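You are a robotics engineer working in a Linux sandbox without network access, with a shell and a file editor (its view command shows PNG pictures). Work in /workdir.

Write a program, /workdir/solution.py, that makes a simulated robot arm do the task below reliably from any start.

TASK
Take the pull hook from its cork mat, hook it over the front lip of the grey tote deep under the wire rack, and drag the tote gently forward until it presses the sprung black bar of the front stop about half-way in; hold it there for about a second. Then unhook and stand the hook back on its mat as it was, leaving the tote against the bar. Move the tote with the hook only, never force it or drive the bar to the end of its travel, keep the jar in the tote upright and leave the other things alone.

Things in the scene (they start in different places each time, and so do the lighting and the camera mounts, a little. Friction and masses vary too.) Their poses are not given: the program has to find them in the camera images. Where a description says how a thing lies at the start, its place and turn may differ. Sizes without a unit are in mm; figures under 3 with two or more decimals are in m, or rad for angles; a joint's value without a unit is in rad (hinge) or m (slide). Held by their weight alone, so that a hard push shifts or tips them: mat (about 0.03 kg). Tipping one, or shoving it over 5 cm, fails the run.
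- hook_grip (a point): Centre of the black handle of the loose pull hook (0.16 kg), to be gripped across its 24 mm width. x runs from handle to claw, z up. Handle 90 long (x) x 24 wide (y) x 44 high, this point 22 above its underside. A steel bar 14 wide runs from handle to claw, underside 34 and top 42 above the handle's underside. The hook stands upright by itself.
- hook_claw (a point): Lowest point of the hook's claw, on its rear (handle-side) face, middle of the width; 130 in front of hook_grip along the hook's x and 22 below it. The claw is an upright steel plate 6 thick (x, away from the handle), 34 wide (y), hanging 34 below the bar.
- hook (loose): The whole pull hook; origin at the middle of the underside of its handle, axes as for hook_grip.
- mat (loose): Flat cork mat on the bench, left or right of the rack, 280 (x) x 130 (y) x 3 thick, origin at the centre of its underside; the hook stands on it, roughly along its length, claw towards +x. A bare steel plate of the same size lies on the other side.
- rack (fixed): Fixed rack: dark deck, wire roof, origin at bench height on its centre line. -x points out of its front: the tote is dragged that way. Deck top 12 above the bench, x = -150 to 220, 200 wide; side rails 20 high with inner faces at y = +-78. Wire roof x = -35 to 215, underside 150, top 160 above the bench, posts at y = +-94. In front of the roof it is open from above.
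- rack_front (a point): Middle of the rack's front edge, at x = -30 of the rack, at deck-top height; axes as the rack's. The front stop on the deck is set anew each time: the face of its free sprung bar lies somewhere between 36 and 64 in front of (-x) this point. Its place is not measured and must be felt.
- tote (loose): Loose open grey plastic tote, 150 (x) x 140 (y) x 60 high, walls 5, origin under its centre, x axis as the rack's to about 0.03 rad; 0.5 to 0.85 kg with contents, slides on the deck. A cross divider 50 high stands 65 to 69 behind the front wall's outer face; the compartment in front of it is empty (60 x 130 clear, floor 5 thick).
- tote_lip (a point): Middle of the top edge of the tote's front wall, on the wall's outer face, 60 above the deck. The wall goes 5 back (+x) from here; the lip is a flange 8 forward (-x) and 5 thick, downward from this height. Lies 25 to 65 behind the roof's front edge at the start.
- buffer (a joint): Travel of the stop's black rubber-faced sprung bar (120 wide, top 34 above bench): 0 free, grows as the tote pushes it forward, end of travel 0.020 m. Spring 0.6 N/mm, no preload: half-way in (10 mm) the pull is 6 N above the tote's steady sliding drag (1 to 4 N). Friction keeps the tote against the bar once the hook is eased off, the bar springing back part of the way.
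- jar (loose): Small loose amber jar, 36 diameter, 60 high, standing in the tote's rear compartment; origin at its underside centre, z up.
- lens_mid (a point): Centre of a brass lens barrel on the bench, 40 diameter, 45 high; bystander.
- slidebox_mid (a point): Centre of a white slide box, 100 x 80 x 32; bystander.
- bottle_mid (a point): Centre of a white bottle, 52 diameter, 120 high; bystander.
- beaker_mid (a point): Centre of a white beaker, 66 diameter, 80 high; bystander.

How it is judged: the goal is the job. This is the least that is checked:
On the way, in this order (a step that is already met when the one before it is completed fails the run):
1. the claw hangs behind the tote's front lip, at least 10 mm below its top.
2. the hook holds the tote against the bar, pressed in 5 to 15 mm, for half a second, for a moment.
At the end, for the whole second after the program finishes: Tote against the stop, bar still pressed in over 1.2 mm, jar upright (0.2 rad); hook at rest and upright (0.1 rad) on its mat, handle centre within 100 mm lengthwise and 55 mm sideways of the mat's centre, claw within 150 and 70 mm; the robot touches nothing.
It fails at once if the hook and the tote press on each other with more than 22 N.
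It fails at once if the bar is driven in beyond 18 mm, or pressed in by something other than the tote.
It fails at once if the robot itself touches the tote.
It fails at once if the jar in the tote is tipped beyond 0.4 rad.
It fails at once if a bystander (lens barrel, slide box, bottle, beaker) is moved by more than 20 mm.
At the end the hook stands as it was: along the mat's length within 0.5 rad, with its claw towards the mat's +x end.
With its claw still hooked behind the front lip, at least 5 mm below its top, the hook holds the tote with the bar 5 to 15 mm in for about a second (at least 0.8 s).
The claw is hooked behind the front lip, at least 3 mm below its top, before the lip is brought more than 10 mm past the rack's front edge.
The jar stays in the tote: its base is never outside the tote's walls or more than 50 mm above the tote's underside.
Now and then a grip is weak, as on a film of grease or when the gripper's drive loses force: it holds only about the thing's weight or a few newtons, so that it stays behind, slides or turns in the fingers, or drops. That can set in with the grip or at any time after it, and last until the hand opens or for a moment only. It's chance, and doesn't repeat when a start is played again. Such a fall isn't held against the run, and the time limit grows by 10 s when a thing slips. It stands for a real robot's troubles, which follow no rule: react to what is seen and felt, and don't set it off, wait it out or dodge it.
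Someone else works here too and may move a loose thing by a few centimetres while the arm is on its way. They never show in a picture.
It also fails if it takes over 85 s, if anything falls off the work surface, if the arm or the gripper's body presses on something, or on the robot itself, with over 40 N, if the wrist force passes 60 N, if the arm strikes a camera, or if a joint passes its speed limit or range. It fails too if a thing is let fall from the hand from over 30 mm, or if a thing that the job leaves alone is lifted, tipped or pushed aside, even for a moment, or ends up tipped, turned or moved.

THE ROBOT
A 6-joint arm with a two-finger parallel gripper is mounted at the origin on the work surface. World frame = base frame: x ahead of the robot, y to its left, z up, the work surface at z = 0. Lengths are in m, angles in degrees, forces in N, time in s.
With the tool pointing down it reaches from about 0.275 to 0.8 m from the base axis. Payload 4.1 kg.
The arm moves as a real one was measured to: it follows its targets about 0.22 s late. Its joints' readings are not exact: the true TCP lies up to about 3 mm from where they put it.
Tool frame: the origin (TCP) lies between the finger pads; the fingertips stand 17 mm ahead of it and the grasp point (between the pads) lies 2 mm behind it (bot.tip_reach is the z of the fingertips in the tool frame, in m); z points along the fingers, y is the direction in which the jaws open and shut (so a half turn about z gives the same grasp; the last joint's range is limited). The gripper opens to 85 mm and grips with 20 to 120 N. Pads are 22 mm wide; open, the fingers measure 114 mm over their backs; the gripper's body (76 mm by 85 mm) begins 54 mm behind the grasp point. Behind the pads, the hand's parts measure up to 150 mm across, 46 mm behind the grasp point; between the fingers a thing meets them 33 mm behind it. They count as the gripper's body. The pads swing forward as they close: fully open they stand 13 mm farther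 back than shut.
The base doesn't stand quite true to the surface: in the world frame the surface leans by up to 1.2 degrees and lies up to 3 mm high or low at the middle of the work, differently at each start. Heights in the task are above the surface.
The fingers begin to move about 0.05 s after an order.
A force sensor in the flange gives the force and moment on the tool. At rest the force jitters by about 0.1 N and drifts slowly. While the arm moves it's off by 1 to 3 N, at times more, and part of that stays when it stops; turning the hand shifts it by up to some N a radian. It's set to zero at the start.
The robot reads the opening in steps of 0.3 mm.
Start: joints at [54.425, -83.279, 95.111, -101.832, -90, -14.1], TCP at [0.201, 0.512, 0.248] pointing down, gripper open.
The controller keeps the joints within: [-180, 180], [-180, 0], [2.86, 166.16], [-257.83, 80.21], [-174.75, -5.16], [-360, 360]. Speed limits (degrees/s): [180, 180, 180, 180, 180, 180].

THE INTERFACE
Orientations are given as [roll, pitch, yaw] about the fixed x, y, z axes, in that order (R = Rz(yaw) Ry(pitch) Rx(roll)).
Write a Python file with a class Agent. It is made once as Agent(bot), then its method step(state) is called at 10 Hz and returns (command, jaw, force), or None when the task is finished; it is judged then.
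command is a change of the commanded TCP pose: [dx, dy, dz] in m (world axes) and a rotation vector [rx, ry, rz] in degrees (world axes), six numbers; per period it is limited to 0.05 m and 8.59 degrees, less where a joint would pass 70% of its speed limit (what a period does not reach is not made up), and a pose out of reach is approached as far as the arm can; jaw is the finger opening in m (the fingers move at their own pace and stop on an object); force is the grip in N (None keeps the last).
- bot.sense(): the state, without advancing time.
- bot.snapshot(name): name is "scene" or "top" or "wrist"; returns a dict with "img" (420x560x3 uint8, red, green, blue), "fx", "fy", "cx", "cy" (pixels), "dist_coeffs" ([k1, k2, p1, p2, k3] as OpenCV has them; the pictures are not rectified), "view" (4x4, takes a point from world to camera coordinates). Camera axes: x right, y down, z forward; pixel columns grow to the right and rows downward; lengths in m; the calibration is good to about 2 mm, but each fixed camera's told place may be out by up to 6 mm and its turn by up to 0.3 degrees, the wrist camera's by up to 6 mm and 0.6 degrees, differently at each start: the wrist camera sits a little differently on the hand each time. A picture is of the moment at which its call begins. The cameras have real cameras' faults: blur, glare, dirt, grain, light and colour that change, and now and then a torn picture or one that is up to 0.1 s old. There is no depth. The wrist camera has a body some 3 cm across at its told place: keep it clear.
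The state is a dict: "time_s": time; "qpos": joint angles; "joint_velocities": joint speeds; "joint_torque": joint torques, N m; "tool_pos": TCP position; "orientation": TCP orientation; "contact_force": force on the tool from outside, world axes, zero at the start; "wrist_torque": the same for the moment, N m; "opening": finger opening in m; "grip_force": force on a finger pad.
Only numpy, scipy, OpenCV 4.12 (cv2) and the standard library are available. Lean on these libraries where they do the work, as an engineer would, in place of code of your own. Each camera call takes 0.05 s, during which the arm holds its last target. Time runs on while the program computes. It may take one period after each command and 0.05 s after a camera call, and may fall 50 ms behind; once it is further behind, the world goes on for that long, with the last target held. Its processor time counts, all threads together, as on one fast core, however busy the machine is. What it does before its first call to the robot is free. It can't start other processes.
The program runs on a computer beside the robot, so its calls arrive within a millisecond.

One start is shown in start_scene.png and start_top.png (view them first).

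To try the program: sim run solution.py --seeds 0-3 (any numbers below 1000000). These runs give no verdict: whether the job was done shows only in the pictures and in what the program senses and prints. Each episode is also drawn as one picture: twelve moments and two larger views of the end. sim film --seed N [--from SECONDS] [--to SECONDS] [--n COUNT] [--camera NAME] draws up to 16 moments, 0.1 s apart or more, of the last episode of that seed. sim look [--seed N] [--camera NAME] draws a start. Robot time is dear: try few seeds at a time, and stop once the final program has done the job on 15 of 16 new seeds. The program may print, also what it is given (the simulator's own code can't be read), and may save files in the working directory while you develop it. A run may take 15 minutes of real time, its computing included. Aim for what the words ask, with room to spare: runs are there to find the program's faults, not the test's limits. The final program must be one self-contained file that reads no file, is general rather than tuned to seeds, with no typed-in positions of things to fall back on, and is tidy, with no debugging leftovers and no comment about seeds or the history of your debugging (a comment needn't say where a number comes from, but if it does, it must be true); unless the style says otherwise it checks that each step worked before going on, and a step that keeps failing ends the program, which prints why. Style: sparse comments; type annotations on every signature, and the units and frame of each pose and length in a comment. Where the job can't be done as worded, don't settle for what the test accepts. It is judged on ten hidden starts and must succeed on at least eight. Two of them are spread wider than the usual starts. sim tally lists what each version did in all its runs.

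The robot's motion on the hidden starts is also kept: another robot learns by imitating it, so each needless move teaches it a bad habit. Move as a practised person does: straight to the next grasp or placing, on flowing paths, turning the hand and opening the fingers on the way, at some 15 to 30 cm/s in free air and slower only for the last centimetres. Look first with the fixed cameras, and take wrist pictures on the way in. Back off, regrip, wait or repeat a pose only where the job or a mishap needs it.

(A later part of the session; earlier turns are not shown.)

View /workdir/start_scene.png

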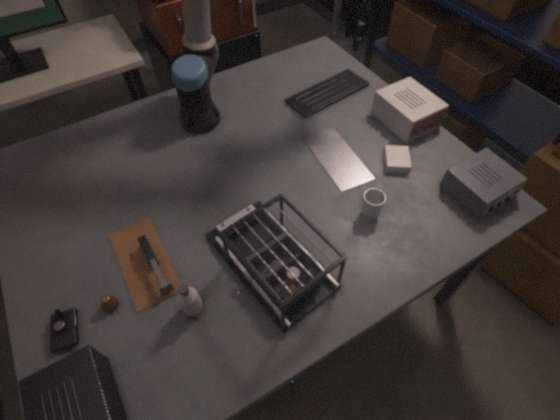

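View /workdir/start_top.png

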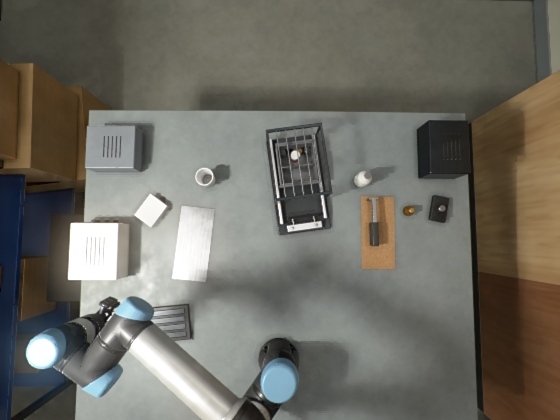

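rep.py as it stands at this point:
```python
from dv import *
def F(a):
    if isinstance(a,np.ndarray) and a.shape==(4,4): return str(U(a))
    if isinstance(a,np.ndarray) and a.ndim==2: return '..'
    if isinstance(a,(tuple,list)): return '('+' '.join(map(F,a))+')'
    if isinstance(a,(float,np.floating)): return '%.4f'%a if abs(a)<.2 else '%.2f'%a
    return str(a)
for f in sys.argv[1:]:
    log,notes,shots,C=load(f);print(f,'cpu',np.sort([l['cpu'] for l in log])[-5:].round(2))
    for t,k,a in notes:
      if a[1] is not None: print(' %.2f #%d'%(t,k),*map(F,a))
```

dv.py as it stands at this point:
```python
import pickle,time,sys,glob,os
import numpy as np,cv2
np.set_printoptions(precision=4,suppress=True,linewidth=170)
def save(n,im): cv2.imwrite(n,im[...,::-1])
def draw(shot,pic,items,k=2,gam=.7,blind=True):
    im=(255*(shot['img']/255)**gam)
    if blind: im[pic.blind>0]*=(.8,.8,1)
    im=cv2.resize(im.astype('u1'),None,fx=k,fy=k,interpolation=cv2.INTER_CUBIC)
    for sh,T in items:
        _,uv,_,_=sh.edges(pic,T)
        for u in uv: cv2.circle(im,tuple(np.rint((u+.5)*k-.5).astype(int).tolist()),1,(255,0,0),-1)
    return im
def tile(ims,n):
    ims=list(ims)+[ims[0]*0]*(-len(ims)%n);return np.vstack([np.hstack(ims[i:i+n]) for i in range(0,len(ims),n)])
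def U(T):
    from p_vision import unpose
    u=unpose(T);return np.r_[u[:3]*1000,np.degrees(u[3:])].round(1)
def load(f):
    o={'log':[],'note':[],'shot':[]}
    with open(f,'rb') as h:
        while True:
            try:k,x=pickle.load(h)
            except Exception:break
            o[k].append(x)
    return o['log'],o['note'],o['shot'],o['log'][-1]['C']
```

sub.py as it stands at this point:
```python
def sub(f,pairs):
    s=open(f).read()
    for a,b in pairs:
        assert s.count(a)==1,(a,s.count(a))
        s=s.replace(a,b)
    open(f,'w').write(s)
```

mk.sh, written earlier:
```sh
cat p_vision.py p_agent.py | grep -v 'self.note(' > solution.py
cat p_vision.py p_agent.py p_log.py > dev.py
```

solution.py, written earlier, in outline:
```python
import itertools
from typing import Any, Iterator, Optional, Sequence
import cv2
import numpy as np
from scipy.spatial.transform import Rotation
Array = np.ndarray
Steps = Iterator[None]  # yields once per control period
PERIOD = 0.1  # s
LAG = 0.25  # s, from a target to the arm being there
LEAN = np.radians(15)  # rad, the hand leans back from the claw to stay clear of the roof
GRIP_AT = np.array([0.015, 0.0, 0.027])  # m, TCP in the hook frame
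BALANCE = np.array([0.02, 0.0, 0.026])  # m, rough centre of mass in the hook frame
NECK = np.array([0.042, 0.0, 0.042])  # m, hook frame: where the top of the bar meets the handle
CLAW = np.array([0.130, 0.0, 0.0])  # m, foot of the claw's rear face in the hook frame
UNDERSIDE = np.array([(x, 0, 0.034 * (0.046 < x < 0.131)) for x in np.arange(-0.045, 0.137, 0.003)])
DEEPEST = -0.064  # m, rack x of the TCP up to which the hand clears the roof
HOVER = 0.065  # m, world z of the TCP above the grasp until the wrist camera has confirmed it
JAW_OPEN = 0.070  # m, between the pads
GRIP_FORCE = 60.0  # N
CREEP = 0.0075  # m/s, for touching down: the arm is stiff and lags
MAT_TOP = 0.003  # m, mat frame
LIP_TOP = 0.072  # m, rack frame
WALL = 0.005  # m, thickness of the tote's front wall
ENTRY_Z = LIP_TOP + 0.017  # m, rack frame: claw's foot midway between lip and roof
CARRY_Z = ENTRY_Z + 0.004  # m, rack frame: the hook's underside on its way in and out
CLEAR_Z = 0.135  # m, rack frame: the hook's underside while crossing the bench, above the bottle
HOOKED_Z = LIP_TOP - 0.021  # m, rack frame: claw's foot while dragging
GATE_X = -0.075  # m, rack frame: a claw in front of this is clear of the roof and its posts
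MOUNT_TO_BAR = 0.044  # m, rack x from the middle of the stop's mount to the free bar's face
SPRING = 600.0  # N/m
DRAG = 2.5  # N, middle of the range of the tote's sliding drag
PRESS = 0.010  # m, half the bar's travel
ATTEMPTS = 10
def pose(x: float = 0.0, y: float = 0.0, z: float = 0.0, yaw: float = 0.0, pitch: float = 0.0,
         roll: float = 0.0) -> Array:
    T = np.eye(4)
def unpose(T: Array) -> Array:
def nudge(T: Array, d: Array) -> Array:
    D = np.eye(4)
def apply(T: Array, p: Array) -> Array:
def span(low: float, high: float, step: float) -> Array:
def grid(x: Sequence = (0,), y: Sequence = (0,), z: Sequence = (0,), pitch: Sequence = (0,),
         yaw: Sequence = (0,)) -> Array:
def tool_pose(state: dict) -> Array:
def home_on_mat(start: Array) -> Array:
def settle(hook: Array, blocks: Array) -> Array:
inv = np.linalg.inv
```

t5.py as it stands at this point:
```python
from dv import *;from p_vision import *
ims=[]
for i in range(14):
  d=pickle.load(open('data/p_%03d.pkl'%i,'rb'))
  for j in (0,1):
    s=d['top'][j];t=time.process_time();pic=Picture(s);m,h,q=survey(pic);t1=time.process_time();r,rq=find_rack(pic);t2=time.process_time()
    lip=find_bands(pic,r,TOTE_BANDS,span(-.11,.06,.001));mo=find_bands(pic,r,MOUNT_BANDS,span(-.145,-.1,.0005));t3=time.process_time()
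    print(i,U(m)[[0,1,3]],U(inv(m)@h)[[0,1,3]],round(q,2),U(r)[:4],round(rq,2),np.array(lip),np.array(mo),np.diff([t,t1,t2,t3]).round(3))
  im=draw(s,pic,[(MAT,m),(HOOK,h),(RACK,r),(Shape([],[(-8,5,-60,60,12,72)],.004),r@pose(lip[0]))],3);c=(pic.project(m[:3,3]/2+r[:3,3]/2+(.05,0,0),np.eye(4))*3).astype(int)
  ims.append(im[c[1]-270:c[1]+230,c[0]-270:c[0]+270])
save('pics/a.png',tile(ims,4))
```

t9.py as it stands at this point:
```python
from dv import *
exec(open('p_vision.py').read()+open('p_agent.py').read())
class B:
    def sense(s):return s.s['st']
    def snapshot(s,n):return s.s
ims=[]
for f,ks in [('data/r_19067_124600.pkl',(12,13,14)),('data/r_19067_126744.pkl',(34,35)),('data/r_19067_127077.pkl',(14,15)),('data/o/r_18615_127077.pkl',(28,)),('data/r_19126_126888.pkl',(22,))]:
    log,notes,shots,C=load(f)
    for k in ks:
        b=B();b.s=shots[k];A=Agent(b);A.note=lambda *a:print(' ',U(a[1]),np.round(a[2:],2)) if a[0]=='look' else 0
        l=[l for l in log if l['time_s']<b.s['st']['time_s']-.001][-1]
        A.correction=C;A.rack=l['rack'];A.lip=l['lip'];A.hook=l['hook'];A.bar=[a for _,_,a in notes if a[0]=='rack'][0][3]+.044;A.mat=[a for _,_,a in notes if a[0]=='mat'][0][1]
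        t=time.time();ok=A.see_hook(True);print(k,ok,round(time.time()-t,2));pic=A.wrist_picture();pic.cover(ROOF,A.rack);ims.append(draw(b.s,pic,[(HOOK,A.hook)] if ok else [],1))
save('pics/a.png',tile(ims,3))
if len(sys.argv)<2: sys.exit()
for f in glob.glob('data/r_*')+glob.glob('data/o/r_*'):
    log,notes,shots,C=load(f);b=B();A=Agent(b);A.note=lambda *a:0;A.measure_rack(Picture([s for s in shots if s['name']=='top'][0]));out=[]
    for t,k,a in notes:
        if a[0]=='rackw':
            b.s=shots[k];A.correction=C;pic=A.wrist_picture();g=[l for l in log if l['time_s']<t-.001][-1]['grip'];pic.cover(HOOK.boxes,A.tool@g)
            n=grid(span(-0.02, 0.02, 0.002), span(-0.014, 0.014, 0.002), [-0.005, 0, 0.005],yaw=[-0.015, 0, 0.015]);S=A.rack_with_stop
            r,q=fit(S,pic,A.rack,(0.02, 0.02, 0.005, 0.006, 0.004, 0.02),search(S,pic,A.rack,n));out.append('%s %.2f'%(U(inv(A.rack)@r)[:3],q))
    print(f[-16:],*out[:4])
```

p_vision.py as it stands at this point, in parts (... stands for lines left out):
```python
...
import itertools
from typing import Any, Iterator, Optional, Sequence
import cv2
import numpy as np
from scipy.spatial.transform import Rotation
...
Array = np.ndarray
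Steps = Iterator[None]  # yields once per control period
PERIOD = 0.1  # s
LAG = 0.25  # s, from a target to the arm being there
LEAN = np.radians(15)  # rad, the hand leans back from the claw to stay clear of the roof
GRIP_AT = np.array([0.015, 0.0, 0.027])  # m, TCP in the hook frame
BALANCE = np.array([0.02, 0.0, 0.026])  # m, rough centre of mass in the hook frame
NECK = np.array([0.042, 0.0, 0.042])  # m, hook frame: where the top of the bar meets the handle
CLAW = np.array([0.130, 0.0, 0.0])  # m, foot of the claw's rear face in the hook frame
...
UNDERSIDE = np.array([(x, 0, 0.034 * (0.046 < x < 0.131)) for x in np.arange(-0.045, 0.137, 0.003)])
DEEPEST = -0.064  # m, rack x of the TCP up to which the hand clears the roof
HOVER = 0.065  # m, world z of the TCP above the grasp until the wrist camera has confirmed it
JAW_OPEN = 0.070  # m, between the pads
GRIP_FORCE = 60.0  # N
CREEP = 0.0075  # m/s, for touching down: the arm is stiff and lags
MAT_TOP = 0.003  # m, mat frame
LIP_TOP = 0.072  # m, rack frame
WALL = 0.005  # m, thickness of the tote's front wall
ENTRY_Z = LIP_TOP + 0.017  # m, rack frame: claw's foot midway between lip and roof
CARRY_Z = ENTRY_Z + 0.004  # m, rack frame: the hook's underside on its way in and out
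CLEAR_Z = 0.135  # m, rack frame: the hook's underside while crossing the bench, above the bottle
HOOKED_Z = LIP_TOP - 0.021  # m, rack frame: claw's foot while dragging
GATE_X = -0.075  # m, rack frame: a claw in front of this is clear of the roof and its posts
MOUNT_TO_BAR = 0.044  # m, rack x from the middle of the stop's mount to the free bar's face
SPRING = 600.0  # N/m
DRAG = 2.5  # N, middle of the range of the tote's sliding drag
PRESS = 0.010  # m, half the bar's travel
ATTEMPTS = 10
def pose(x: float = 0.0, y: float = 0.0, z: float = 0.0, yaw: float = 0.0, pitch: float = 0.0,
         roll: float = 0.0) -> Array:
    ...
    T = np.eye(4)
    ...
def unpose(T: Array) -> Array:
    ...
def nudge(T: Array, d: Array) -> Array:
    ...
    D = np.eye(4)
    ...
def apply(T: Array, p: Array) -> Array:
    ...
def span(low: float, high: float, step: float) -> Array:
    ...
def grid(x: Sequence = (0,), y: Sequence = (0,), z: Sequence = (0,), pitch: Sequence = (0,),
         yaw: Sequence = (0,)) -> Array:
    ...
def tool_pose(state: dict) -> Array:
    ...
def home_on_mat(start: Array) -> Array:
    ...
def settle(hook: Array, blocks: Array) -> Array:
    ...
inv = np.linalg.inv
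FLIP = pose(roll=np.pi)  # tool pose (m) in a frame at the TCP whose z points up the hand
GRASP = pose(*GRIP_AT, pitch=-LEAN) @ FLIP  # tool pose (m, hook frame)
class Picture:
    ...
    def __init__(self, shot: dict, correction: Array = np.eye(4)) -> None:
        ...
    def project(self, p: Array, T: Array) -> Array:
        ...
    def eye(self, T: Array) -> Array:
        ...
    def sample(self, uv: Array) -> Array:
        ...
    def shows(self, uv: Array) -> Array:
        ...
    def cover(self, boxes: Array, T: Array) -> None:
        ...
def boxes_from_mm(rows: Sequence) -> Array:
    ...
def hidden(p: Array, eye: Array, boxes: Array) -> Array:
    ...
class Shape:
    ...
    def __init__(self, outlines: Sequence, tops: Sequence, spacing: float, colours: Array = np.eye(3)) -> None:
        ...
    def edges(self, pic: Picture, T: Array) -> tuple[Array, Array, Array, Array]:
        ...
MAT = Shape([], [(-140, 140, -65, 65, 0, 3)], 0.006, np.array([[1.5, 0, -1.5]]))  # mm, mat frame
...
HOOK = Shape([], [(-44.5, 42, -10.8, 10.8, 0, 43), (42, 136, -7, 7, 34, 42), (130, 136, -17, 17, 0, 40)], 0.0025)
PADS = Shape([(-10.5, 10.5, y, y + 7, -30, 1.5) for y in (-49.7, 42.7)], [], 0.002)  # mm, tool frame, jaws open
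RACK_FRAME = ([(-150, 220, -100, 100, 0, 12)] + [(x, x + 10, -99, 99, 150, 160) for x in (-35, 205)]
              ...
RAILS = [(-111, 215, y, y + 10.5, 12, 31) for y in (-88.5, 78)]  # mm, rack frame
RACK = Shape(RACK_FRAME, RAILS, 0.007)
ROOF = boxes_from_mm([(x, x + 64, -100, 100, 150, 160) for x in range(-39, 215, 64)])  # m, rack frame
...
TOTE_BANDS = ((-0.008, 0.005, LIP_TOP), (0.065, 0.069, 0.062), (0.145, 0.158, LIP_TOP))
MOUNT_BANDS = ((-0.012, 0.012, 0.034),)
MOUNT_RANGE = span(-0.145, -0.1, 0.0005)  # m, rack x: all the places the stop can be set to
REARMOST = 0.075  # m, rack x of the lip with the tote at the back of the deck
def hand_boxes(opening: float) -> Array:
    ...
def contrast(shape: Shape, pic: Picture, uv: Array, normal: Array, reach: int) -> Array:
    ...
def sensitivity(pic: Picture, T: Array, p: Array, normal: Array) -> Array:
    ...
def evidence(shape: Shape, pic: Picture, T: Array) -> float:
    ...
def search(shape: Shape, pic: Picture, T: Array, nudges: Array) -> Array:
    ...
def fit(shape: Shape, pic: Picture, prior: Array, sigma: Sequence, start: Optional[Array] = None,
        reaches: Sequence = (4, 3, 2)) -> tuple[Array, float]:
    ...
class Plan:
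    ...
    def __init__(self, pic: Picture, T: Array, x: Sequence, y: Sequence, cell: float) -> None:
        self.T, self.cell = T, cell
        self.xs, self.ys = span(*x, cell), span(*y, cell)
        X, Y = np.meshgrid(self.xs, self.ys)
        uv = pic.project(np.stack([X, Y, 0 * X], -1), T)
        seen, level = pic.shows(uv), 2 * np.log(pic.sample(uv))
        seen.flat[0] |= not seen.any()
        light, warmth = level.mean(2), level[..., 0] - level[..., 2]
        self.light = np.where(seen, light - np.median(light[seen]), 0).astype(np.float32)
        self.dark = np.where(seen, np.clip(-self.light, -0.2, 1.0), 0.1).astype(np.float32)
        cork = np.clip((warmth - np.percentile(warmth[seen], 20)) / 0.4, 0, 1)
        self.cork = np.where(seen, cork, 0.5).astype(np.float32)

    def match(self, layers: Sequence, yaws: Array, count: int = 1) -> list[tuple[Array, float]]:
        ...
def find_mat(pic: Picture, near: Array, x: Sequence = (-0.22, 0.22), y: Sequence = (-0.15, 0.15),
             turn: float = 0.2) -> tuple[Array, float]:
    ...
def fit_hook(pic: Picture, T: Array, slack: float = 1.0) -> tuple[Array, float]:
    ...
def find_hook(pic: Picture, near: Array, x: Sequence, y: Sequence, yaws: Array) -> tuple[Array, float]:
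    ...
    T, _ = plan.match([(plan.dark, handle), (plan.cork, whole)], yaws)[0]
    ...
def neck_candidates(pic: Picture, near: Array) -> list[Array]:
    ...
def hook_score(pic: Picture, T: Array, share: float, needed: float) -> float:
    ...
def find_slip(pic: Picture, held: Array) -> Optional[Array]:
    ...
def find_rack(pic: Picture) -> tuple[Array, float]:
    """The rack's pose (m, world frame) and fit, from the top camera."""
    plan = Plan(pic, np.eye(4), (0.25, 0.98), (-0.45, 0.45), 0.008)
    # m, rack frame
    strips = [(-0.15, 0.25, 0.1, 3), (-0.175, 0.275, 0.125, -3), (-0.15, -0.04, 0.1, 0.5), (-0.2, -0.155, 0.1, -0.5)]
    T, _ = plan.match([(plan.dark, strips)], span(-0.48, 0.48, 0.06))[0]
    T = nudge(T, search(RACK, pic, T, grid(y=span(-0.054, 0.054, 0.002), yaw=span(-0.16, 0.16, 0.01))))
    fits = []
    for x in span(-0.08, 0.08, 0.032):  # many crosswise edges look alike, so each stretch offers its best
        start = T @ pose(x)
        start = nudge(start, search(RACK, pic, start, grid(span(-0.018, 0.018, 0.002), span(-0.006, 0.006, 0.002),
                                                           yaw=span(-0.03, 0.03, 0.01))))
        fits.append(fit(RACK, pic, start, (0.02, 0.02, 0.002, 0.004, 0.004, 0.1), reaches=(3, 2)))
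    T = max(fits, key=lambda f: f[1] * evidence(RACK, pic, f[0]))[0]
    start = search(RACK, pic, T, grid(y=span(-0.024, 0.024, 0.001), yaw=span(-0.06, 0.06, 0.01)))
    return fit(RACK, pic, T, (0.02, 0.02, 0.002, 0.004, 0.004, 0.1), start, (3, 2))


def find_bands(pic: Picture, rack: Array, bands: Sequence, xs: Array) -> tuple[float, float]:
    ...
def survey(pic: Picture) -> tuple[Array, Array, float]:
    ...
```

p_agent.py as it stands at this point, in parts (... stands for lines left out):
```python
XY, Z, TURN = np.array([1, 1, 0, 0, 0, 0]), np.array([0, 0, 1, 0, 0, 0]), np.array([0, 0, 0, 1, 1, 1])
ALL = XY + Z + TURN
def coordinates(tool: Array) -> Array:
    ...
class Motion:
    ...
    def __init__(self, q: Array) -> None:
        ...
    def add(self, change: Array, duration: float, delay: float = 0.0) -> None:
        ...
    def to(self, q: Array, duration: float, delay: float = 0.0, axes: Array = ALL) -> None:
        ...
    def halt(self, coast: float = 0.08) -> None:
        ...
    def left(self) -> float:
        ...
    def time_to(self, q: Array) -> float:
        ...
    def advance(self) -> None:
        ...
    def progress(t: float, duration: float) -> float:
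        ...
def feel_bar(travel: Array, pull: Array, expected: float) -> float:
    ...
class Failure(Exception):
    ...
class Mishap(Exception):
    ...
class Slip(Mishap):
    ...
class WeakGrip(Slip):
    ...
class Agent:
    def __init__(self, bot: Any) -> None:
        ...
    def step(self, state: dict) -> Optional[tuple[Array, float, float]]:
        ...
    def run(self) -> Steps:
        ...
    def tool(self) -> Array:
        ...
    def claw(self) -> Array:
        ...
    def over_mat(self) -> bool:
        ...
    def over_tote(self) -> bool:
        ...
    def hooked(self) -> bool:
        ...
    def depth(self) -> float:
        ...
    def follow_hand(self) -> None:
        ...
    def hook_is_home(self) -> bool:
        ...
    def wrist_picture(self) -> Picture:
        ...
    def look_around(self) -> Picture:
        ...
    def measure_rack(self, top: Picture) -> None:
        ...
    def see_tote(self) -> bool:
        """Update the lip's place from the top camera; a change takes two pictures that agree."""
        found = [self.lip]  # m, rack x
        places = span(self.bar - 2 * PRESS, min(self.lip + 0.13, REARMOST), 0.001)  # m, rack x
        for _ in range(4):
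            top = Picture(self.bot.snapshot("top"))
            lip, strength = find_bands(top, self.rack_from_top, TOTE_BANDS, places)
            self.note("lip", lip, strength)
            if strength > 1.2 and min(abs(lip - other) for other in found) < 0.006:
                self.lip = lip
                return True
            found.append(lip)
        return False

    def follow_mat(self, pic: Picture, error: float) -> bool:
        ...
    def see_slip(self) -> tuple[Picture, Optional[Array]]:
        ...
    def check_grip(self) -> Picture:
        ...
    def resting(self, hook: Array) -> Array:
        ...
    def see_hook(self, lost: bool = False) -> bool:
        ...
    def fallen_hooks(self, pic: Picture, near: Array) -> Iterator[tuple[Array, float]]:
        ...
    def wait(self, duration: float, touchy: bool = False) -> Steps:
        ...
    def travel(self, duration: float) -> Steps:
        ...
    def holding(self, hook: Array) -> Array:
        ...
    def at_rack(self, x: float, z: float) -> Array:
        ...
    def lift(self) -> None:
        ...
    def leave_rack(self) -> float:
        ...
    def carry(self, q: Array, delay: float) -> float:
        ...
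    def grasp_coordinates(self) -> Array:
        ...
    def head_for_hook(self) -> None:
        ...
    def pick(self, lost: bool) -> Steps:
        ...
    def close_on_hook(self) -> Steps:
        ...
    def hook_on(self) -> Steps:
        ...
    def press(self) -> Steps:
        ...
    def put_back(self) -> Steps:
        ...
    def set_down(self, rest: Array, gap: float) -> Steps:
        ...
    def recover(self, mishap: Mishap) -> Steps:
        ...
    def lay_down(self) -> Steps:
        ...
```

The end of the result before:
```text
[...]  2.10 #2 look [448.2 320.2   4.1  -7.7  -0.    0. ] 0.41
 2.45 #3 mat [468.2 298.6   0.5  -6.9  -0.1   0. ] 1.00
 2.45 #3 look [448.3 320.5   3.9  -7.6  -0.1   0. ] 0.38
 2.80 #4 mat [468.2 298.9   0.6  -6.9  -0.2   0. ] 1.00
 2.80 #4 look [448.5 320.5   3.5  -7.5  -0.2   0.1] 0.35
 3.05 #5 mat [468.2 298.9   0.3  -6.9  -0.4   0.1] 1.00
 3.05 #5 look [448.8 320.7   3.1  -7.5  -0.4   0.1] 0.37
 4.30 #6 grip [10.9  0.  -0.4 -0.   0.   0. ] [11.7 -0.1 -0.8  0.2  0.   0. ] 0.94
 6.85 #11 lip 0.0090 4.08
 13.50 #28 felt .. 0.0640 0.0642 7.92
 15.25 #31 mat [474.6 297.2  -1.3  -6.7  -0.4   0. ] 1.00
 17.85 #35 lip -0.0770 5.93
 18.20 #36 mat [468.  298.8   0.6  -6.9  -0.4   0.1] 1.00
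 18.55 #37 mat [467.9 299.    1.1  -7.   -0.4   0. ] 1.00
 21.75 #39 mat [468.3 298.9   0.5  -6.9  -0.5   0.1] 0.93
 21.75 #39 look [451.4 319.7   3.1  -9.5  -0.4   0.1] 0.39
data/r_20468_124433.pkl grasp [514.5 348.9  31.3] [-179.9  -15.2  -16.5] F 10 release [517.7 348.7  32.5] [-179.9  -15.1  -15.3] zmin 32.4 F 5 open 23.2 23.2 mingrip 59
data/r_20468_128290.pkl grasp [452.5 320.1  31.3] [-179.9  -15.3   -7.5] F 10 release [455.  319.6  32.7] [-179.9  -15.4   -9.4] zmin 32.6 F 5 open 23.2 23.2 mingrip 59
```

```bash
cd /workdir && sh mk.sh && md5sum solution.py && grep -n -i -E 'seed|note\(|debug|open\(' solution.py; sim run solution.py --seeds 1000-1003
```

```text
22c9d4c006b7570ac0904efa23e3abf1  solution.py
seed 1000: ran (2.2 s, 0.55 s of it while the program computed)
  peaks (forces smoothed over 0.04 s; joint_speed as a share of its limit): {'wrist_N': 0.02, 'joint_speed': 0.0}
  printed:
    Stopped: the top camera does not show the rack
seed 1001: ran (22.87 s, 0.23 s of it while the program computed)
  peaks (forces smoothed over 0.04 s; joint_speed as a share of its limit): {'wrist_N': 10.78, 'joint_speed': 0.37}
  printed:
    14.2 s: held the tote 10 mm past the felt touch of the bar, pulling 9.9 N
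    21.5 s: done; the hook stands 27 mm along and 20 mm across from the mat's centre, turned -0.12 rad
seed 1002: ran (26.37 s, 0.32 s of it while the program computed)
  peaks (forces smoothed over 0.04 s; joint_speed as a share of its limit): {'wrist_N': 8.58, 'joint_speed': 0.57}
  printed:
    16.2 s: held the tote 10 mm past the felt touch of the bar, pulling 7.5 N
    25.0 s: done; the hook stands 61 mm along and 8 mm across from the mat's centre, turned 0.11 rad
seed 1003: ran (21.87 s, 0.23 s of it while the program computed)
  peaks (forces smoothed over 0.04 s; joint_speed as a share of its limit): {'wrist_N': 10.57, 'joint_speed': 0.34}
  printed:
    13.1 s: held the tote 11 mm past the felt touch of the bar, pulling 7.8 N
    20.5 s: done; the hook stands 35 mm along and 11 mm across from the mat's centre, turned -0.09 rad
seed 1001 drawn, picture: /workdir/pics/film_61_1001.png
seed 1002 drawn, picture: /workdir/pics/film_61_1002.png
seed 1003 drawn, picture: /workdir/pics/film_61_1003.png
4 run
```

```bash
cd /workdir && export OPENBLAS_NUM_THREADS=1 && mv data/r_* data/o/; sed -i 's/^        s.bot.put(.log.*/&/' p_log.py; sim run dev.py --seeds 1000 | head -8; python3 rep.py data/r_* | cut -c1-150; python3 - <<'E'
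from dv import *;from solution import *
log,notes,shots,C=load(glob.glob('data/r_*')[0]);s=shots[1];pic=Picture(s)
T,sh=find_rack(pic);save('pics/a.png',draw(s,pic,[(RACK,T)],3))
E
cat t5.py
```

View /workdir/pics/a.png

```text
seed 1000: ran (2.08 s, 0.43 s of it while the program computed)
  peaks (forces smoothed over 0.04 s; joint_speed as a share of its limit): {'wrist_N': 0.02, 'joint_speed': 0.0}
  printed:
    /workdir/data/r_20589_126782.pkl
    Stopped: the top camera does not show the rack
    END pressed-in mm 0.0 hook on mat [-45.  -3.   7.]
1 run
data/r_20589_126782.pkl cpu [1.27]
 0.00 #0 cal [ 0.8 -0.1 -2.   0.1 -0.  -0. ] 0.85
 0.00 #1 survey [533.5 308.8   0.    6.8   0.    0. ] [489.4 300.3   3.   13.6  -0.   -0. ] 0.80
 0.00 #1 rack [513.2 342.6  -0.  -12.3  -0.    0. ] 0.21 -0.1020 0.1101
 0.00 #2 rack [415.8 380.5  -0.2   9.2   0.    0. ] 0.27 -0.1265 0.0346
 0.00 #3 rack [477.2 301.1   0.3 -32.9   0.    0. ] 0.22 -0.1075 0.0684
 0.00 #4 rack [416.1 380.4  -0.3   9.3   0.    0. ] 0.28 -0.1260 0.0231
 0.00 #5 rack [416.5 380.7  -0.2   9.1   0.    0. ] 0.27 -0.1260 0.0185
from dv import *;from p_vision import *
ims=[]
for i in range(14):
  d=pickle.load(open('data/p_%03d.pkl'%i,'rb'))
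  for j in (0,1):
    s=d['top'][j];t=time.process_time();pic=Picture(s);m,h,q=survey(pic);t1=time.process_time();r,rq=find_rack(pic);t2=time.process_time()
    lip=find_bands(pic,r,TOTE_BANDS,span(-.11,.06,.001));mo=find_bands(pic,r,MOUNT_BANDS,span(-.145,-.1,.0005));t3=time.process_time()
    print(i,U(m)[[0,1,3]],U(inv(m)@h)[[0,1,3]],round(q,2),U(r)[:4],round(rq,2),np.array(lip),np.array(mo),np.diff([t,t1,t2,t3]).round(3))
  im=draw(s,pic,[(MAT,m),(HOOK,h),(RACK,r),(Shape([],[(-8,5,-60,60,12,72)],.004),r@pose(lip[0]))],3);c=(pic.project(m[:3,3]/2+r[:3,3]/2+(.05,0,0),np.eye(4))*3).astype(int)
  ims.append(im[c[1]-270:c[1]+230,c[0]-270:c[0]+270])
save('pics/a.png',tile(ims,4))
```

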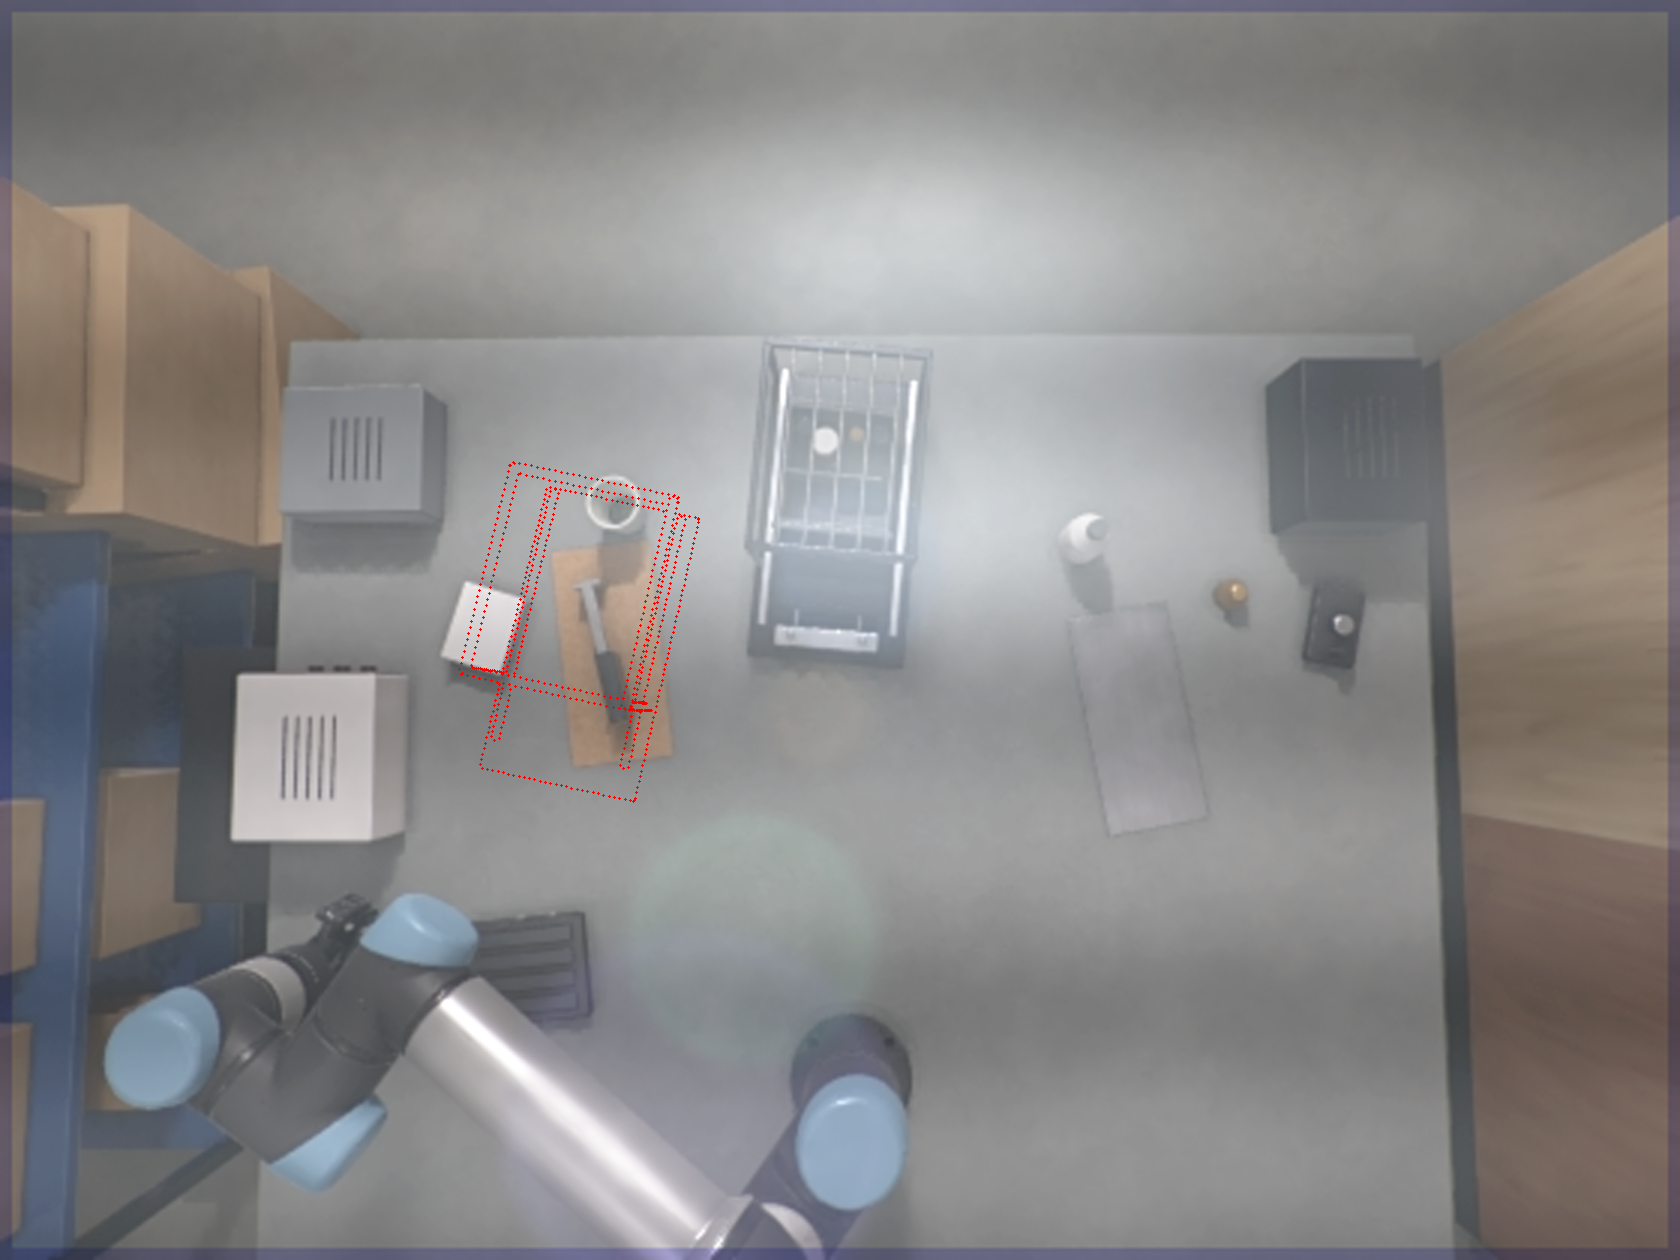

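```bash
cd /workdir && export OPENBLAS_NUM_THREADS=1 && cat > mkset.py <<'E'
from dv import *
S={}
for i in range(14):
    d=pickle.load(open('data/p_%03d.pkl'%i,'rb'));S[round(d['top'][0]['view'][2,3],5)]=d['top'][0]
for f in sorted(glob.glob('data/o/r_*'))+glob.glob('data/r_*'):
    try: log,notes,shots,C=load(f)
    except: continue
    s=[x for x in shots if x['name']=='top'][0];S.setdefault(round(s['view'][2,3],5),s)
pickle.dump(list(S.values()),open('data/tops.pkl','wb'));print(len(S))
save('pics/a.png',tile([s['img'][60:300,80:480] for s in S.values()],5))
s=list(S.values())[-1];print(s['img'][20:400:20,280].tolist(), s['img'][140,20:560:30,1], s['img'].reshape(-1,3).min(0))
E
python3 mkset.py
```

View /workdir/pics/a.png

```text
33
[[113, 113, 112], [131, 133, 131], [163, 166, 166], [187, 191, 192], [180, 184, 185], [165, 170, 173], [172, 177, 182], [146, 155, 164], [142, 154, 167], [123, 133, 146], [88, 94, 98], [127, 126, 124], [126, 127, 128], [129, 133, 132], [127, 134, 131], [102, 110, 107], [67, 76, 87], [107, 127, 153], [119, 145, 173]] [ 76  79  73  83 108 123 134 151 224 145 174 165 147 124  66  66  85  79] [31 35 36]
```

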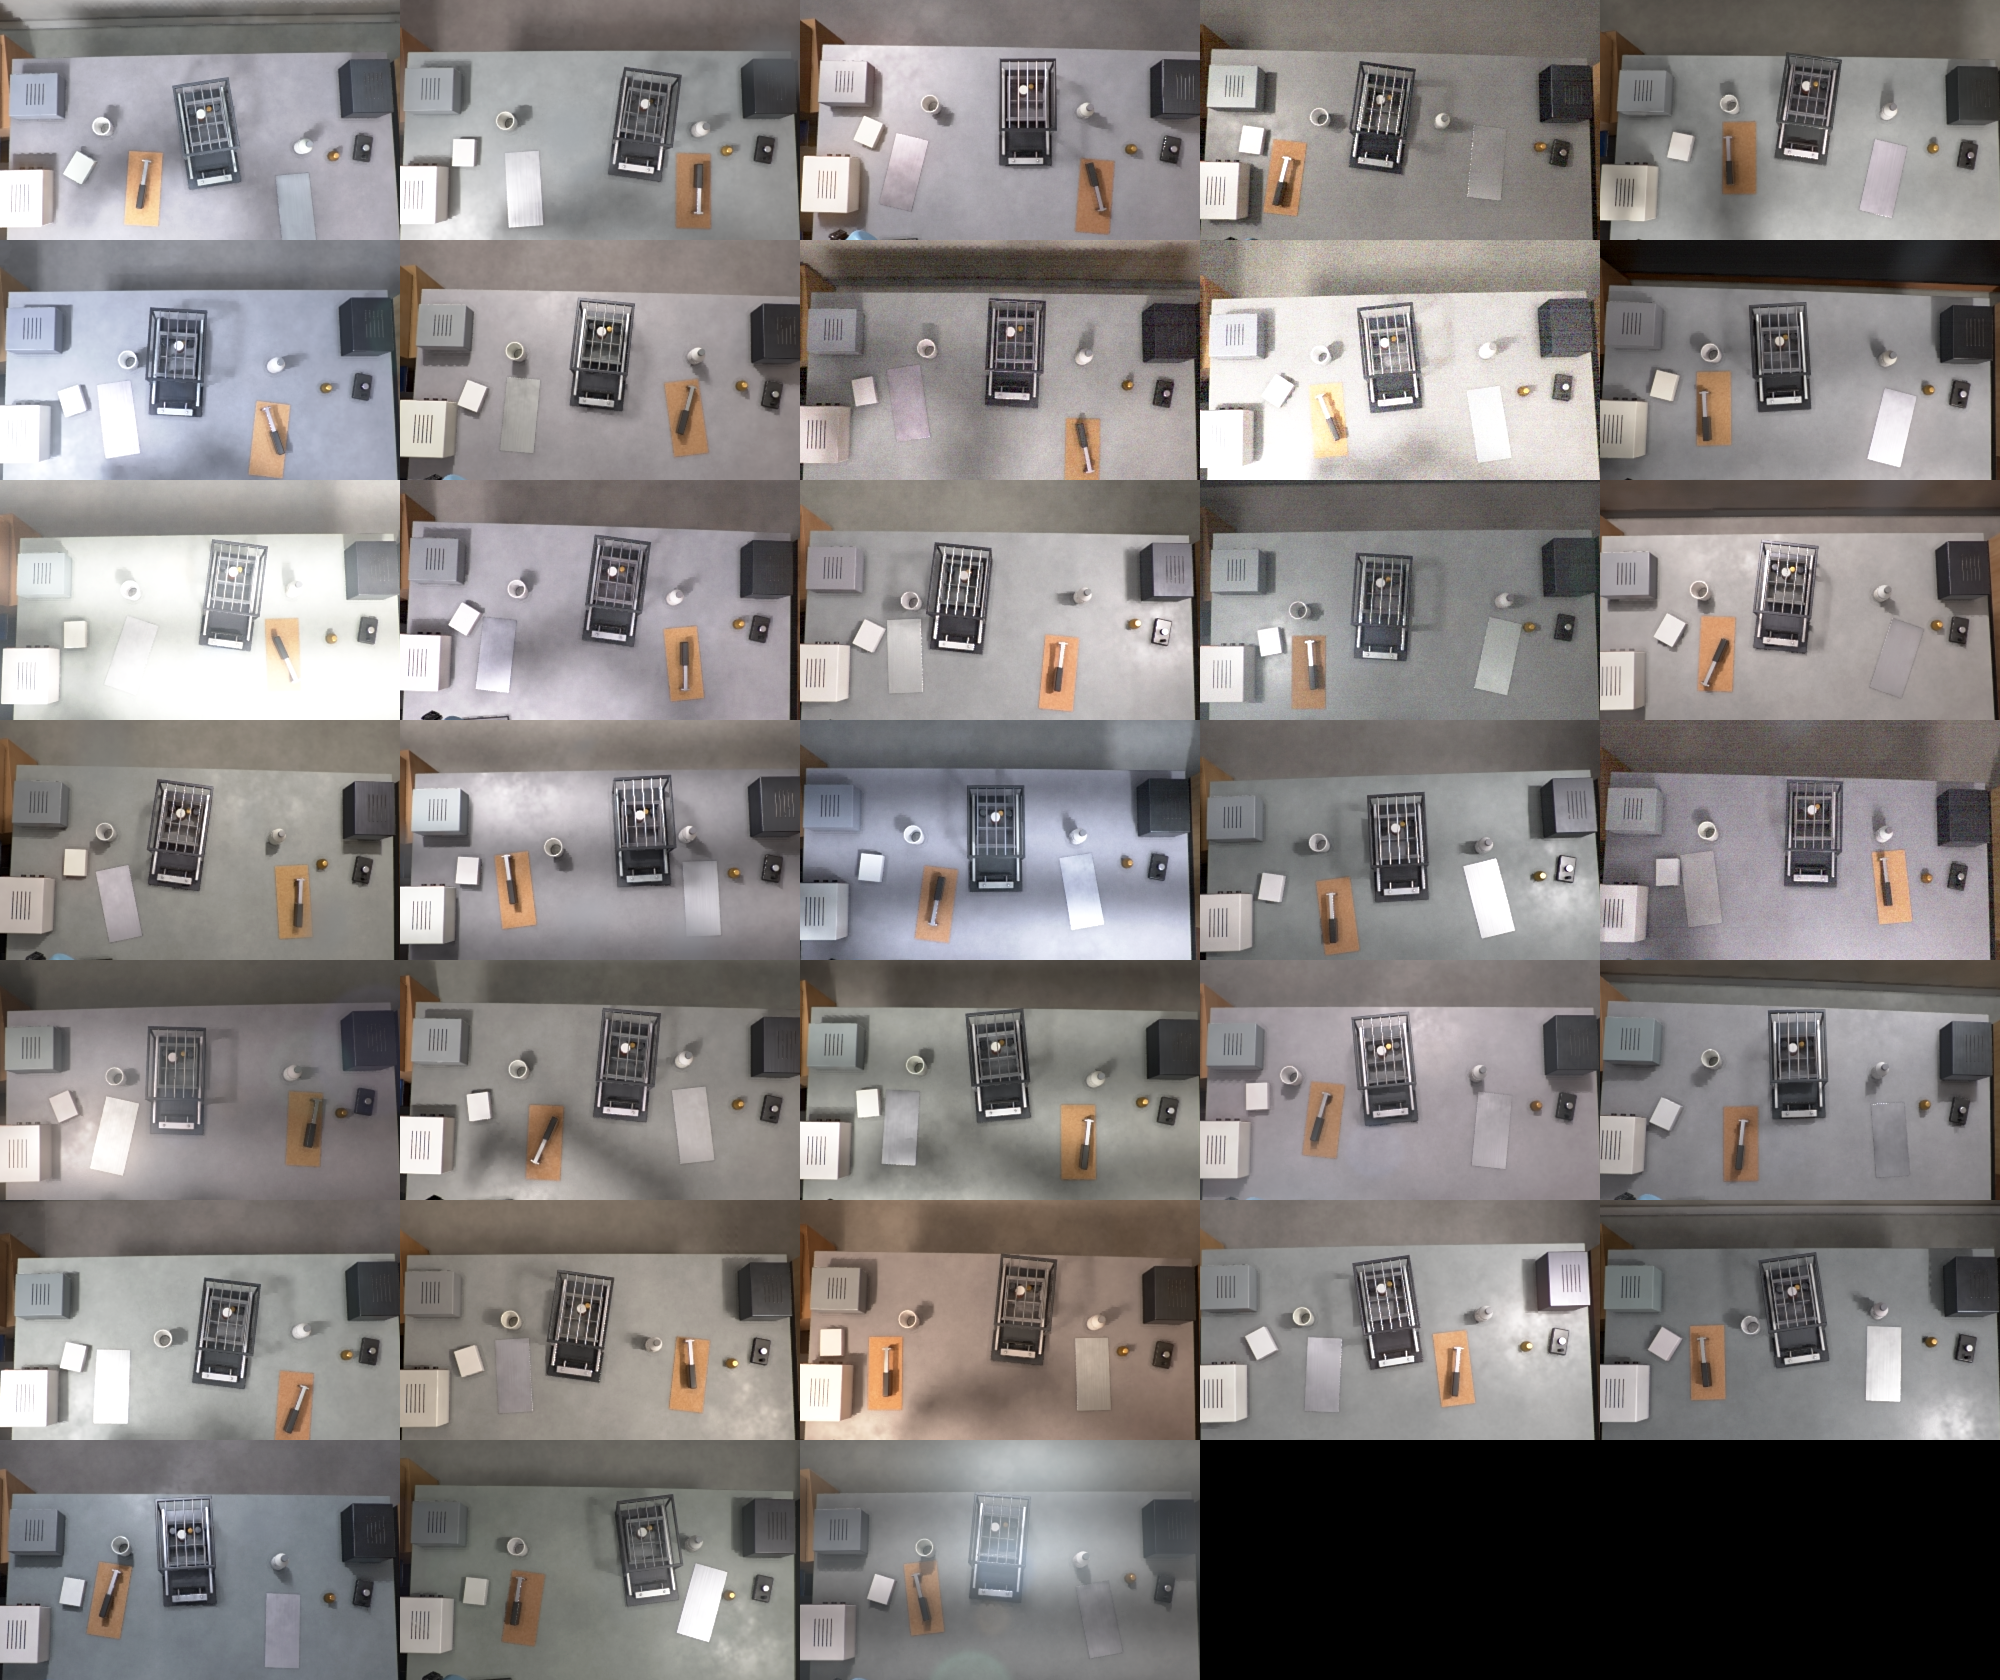

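```bash
cd /workdir && export OPENBLAS_NUM_THREADS=1 && nproc && cat > gl.py <<'E'
from dv import *;from p_vision import *
from multiprocessing import Pool
S=pickle.load(open('data/tops.pkl','rb'))
def glare(s,c,amp,sig,rng):
    Y,X=np.mgrid[:420,:560];lin=(s['img']/255)**2.2+(0.15*amp+amp*np.exp(-((X-c[0])**2+(Y-c[1])**2)/2/sig**2))[...,None]*rng.uniform(.9,1.1,3)
    return dict(s,img=(255*lin.clip(0,1)**(1/2.2)+rng.normal(0,1,lin.shape)).clip(0,255).astype('u1'))
def allof(s):
    pic=Picture(s);t=time.process_time();m,h,q=survey(pic);r,rq=find_rack(pic)
    mo=find_bands(pic,r,MOUNT_BANDS,MOUNT_RANGE);lip=find_bands(pic,r,TOTE_BANDS,span(mo[0]+.044,.075,.001))
    return m,h,q,r,rq,mo,lip,time.process_time()-t
def job(i):
    s=S[i];rng=np.random.default_rng(i);b=allof(s);out=[];pic=Picture(s)
    out.append(('clean',i,b,b))
    if i==len(S)-1: return out
    for name,T in (('rack',b[3]),('rack',b[3]),('mat',b[0])):
        c=pic.project(np.zeros(3),T)+rng.normal(0,35,2)
        out.append((name,i,b,allof(glare(s,c,rng.uniform(.12,.3),rng.uniform(50,110),rng))))
    return out
if __name__=='__main__':
    R=[x for o in Pool(4).map(job,range(len(S))) for x in o];bad=0
    ref=pickle.load(open('data/ref.pkl','rb')) if os.path.exists('data/ref.pkl') else None
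    if ref is None: pickle.dump({i:b for n,i,b,_ in R},open('data/ref.pkl','wb'))
    for name,i,b,a in R:
        if ref and i<32: b=ref[i]
        dm,dh,dr=[U(inv(b[k])@a[k])[[0,1,3]] for k in (0,1,3)];dl=1e3*(a[6][0]-b[6][0])+dr[0];dmo=1e3*(a[5][0]-b[5][0])+dr[0]
        w=[]
        if abs(dm[:2]).max()>10 or abs(dh[:2]).max()>10 or abs(dh[2])>8: w.append('HOOKPOSE')
        if a[2]<.45: w.append('hookfit')
        if abs(dr[:2]).max()>13 or abs(dr[2])>2: w.append('RACKPOSE')
        if a[4]<=.6 or a[5][1]<=1: w.append('rackfit')
        if abs(dl)>5: w.append('LIP')
        if a[6][1]<1.2: w.append('lipfit')
        if abs(dmo)>3: w.append('MOUNT')
        if w or i==32: bad+=1;print(name,i,w,dm,dh,'%.2f'%a[2],dr,'%.2f'%a[4],'mo %.0f %.1f lip %.0f %.1f'%(dmo,a[5][1],dl,a[6][1]))
    print(bad,'of',len(R),'cpu',np.mean([a[7] for *_,a in R]).round(2),'min fits',np.percentile([[a[2],a[4],a[5][1],a[6][1]] for *_,a in R],[0,5,50],axis=0).round(2))
E
python3 gl.py
```

```text
4
rack 2 ['RACKPOSE', 'rackfit', 'LIP', 'lipfit', 'MOUNT'] [0.1 0.3 0.1] [-0.  -4.6  2.7] 0.77 [-344.5 -267.4    0.2] 0.17 mo -340 0.1 lip -405 0.2
rack 2 ['HOOKPOSE', 'RACKPOSE', 'rackfit', 'LIP', 'lipfit', 'MOUNT'] [0.1 0.4 0.1] [  0.4 -10.4   5.8] 0.83 [-344.8 -266.9    0.2] 0.17 mo -345 0.0 lip -405 0.2
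rack 4 ['RACKPOSE', 'rackfit', 'LIP', 'lipfit', 'MOUNT'] [-0.2 -0.1 -0. ] [-0.4  1.3 -0.7] 0.85 [-296.6  289.2   17.6] 0.20 mo -320 0.0 lip -270 0.2
rack 4 ['RACKPOSE', 'rackfit', 'LIP', 'lipfit', 'MOUNT'] [-0.2 -0.2  0. ] [-0.2  1.  -0.6] 0.88 [-247.9  188.7   -3.6] 0.25 mo -230 0.0 lip -205 0.1
mat 10 ['HOOKPOSE', 'hookfit'] [-459.6  300.9   -0.9] [ 408.4 -576.7  142.2] 0.00 [0.3 0.  0. ] 0.91 mo 0 1.9 lip 0 3.9
rack 17 ['RACKPOSE', 'rackfit', 'LIP', 'lipfit', 'MOUNT'] [ 0.1 -0.1  0. ] [ 0.   3.2 -1.8] 0.85 [179.5 379.4  33.3] 0.11 mo 190 1.0 lip 174 0.3
rack 19 ['HOOKPOSE'] [-0.  -0.1 -0. ] [ -0.4 -12.9  -0.9] 0.86 [-0.8  0.1 -0.1] 0.88 mo 1 4.0 lip -1 4.1
mat 19 ['HOOKPOSE'] [-0.  -0.1  0. ] [ -0.1 -13.   -0.9] 0.82 [-0.3  0.  -0. ] 0.91 mo 1 4.0 lip -1 6.2
rack 20 ['RACKPOSE', 'rackfit', 'LIP', 'lipfit', 'MOUNT'] [-0.   0.1  0.1] [ 0.5  0.2 -0.1] 0.85 [  45.  -519.3   -0.6] 0.19 mo 35 0.2 lip -59 0.3
rack 20 ['HOOKPOSE'] [0.1 0.1 0.1] [ 0.7 13.3 -8. ] 0.59 [ 0.   0.2 -0. ] 0.79 mo 0 3.7 lip 0 1.4
mat 20 ['HOOKPOSE'] [0.1 0.2 0.1] [ 0.6 13.3 -8.1] 0.54 [ 0.   0.1 -0. ] 0.83 mo 0 3.9 lip 0 1.8
rack 21 ['RACKPOSE', 'rackfit', 'LIP', 'lipfit', 'MOUNT'] [-0.  0.  0.] [ 0.3 -0.3  0.1] 0.97 [-267.5  367.7  -13.1] 0.20 mo -269 0.1 lip -193 0.1
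rack 22 ['RACKPOSE', 'rackfit', 'LIP', 'lipfit', 'MOUNT'] [ 0.1 -0.3  0. ] [-0.3 -0.   0.1] 0.86 [-247.  -194.     4.8] 0.23 mo -254 0.1 lip -306 0.2
rack 24 ['lipfit'] [ 0.  -0.1 -0. ] [-0.1 -1.   0.6] 0.86 [ 0.3 -0.2  0.1] 0.80 mo 1 3.2 lip 0 1.1
rack 24 ['lipfit'] [ 0.1 -0.2 -0. ] [ 0.3 -1.6  0.9] 0.83 [ 0.2 -0.1  0.1] 0.76 mo 1 2.6 lip 0 0.8
rack 29 ['RACKPOSE', 'rackfit', 'LIP', 'lipfit', 'MOUNT'] [-0.1  0.5  0. ] [-0.4 -0.3  0.2] 0.83 [ -13.9 -382.9  -17.7] 0.20 mo 6 0.0 lip -89 0.7
rack 29 ['RACKPOSE', 'rackfit', 'LIP', 'lipfit', 'MOUNT'] [-0.2  0.5  0.1] [-0.4 -0.2  0.1] 0.83 [-194.2  424.3    1. ] 0.20 mo -164 0.1 lip -181 0.3
mat 29 ['HOOKPOSE'] [-0.1  0.4  0.1] [  0.2 -10.6   6.2] 0.78 [ 0.7 -0.1  0.1] 0.71 mo 1 4.0 lip -0 2.9
rack 30 ['RACKPOSE', 'rackfit', 'LIP', 'lipfit', 'MOUNT'] [-0.3  0.3 -0. ] [ 0.2 -0.1  0.2] 0.88 [-237.7  362.2    7. ] 0.21 mo -261 0.0 lip -190 1.0
rack 31 ['RACKPOSE', 'rackfit', 'LIP', 'lipfit', 'MOUNT'] [0.  0.1 0.1] [-0.1 -0.2  0.1] 0.79 [-105.2  586.4  -15.2] 0.23 mo -119 0.1 lip -160 0.5
rack 31 ['RACKPOSE', 'rackfit', 'LIP', 'lipfit', 'MOUNT'] [0.1 0.  0.1] [-0.2  0.  -0.1] 0.82 [-102.8  586.1  -16.9] 0.24 mo -117 0.1 lip -162 0.5
clean 32 ['rackfit', 'lipfit'] [0. 0. 0.] [ 0.  0. -0.] 0.80 [0. 0. 0.] 0.21 mo 0 0.1 lip 0 0.9
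22 of 129 cpu 0.32 min fits [[0.   0.11 0.02 0.12]
 [0.65 0.2  0.06 0.28]
 [0.87 0.8  3.92 3.43]]
```

```bash
cd /workdir && export OPENBLAS_NUM_THREADS=1 && python3 - <<'E'
from sub import sub
sub('p_vision.py',[
('''    plan = Plan(pic, np.eye(4), (0.25, 0.98), (-0.45, 0.45), 0.008)
    # m, rack frame
    strips = [(-0.15, 0.25, 0.1, 3), (-0.175, 0.275, 0.125, -3), (-0.15, -0.04, 0.1, 0.5), (-0.2, -0.155, 0.1, -0.5)]
    T, _ = plan.match([(plan.dark, strips)], span(-0.48, 0.48, 0.06))[0]
''','''    plan = Plan(pic, np.eye(4), (0.25, 0.98), (-0.45, 0.45), 0.005)
    # Glare can wash out the rack's darkness, but leaves its fine detail.
    detail = np.minimum(abs(plan.light - cv2.GaussianBlur(plan.light, (0, 0), 2.0)) / 0.06, 1)
    outline = [(-0.15, 0.25, 0.1, 3), (-0.175, 0.275, 0.125, -3)]  # m, rack frame
    front = [(-0.15, -0.04, 0.1, 0.5), (-0.2, -0.155, 0.1, -0.5)]  # m, rack frame
    T, _ = plan.match([(plan.dark, outline + front), (detail, [(-0.15, 0.26, 0.11, 3), (-0.2, 0.31, 0.16, -1.5)])],
                      span(-0.48, 0.48, 0.06))[0]
'''),
("        cork = np.clip((warmth - np.percentile(warmth[seen], 20)) / 0.4, 0, 1)\n",
 "        grey, warmest = np.percentile(warmth[seen], (20, 99))\n        cork = np.clip((warmth - grey) / np.clip(warmest - grey, 0.12, 0.4), 0, 1)\n"),
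])
sub('p_agent.py',[("if strength > 1.2 and min","if strength > 0.6 and min")])
E
sed -i 's/a\[6\]\[1\]<1.2/a[6][1]<.6/' gl.py; python3 gl.py
```

```text
rack 2 ['HOOKPOSE'] [0.1 0.4 0.1] [  0.4 -10.4   5.8] 0.83 [ 0.7  0.2 -0. ] 0.77 mo 2 3.4 lip 1 2.1
mat 10 ['hookfit'] [-0.2 -0.4  0.5] [-0.1 -1.8 -0.3] 0.37 [ 0.4  0.  -0. ] 0.92 mo 0 1.9 lip 0 3.9
rack 19 ['HOOKPOSE'] [-0.  -0.1 -0. ] [ -0.4 -12.9  -0.9] 0.86 [-0.8  0.1 -0. ] 0.87 mo 1 4.0 lip -1 4.1
mat 19 ['HOOKPOSE'] [-0.  -0.1  0. ] [ -0.1 -13.   -0.9] 0.82 [-0.3  0.  -0. ] 0.90 mo 1 4.0 lip -1 6.2
rack 20 ['HOOKPOSE'] [0.1 0.1 0.1] [ 0.7 13.3 -8. ] 0.59 [ 0.   0.2 -0. ] 0.79 mo 0 3.7 lip 0 1.4
mat 20 ['HOOKPOSE'] [0.1 0.2 0.1] [ 0.6 13.3 -8.1] 0.54 [ 0.   0.1 -0. ] 0.83 mo 0 3.9 lip 0 1.8
mat 29 ['HOOKPOSE'] [-0.1  0.4  0.1] [  0.2 -10.6   6.2] 0.78 [ 0.5 -0.1  0.1] 0.72 mo 1 4.0 lip -0 2.9
clean 32 [] [0. 0. 0.] [ 0.  0. -0.] 0.80 [0. 0. 0.] 0.78 mo 0 3.9 lip 0 1.8
8 of 129 cpu 0.36 min fits [[0.37 0.66 1.89 0.84]
 [0.65 0.73 3.14 1.39]
 [0.87 0.8  3.95 3.47]]
```

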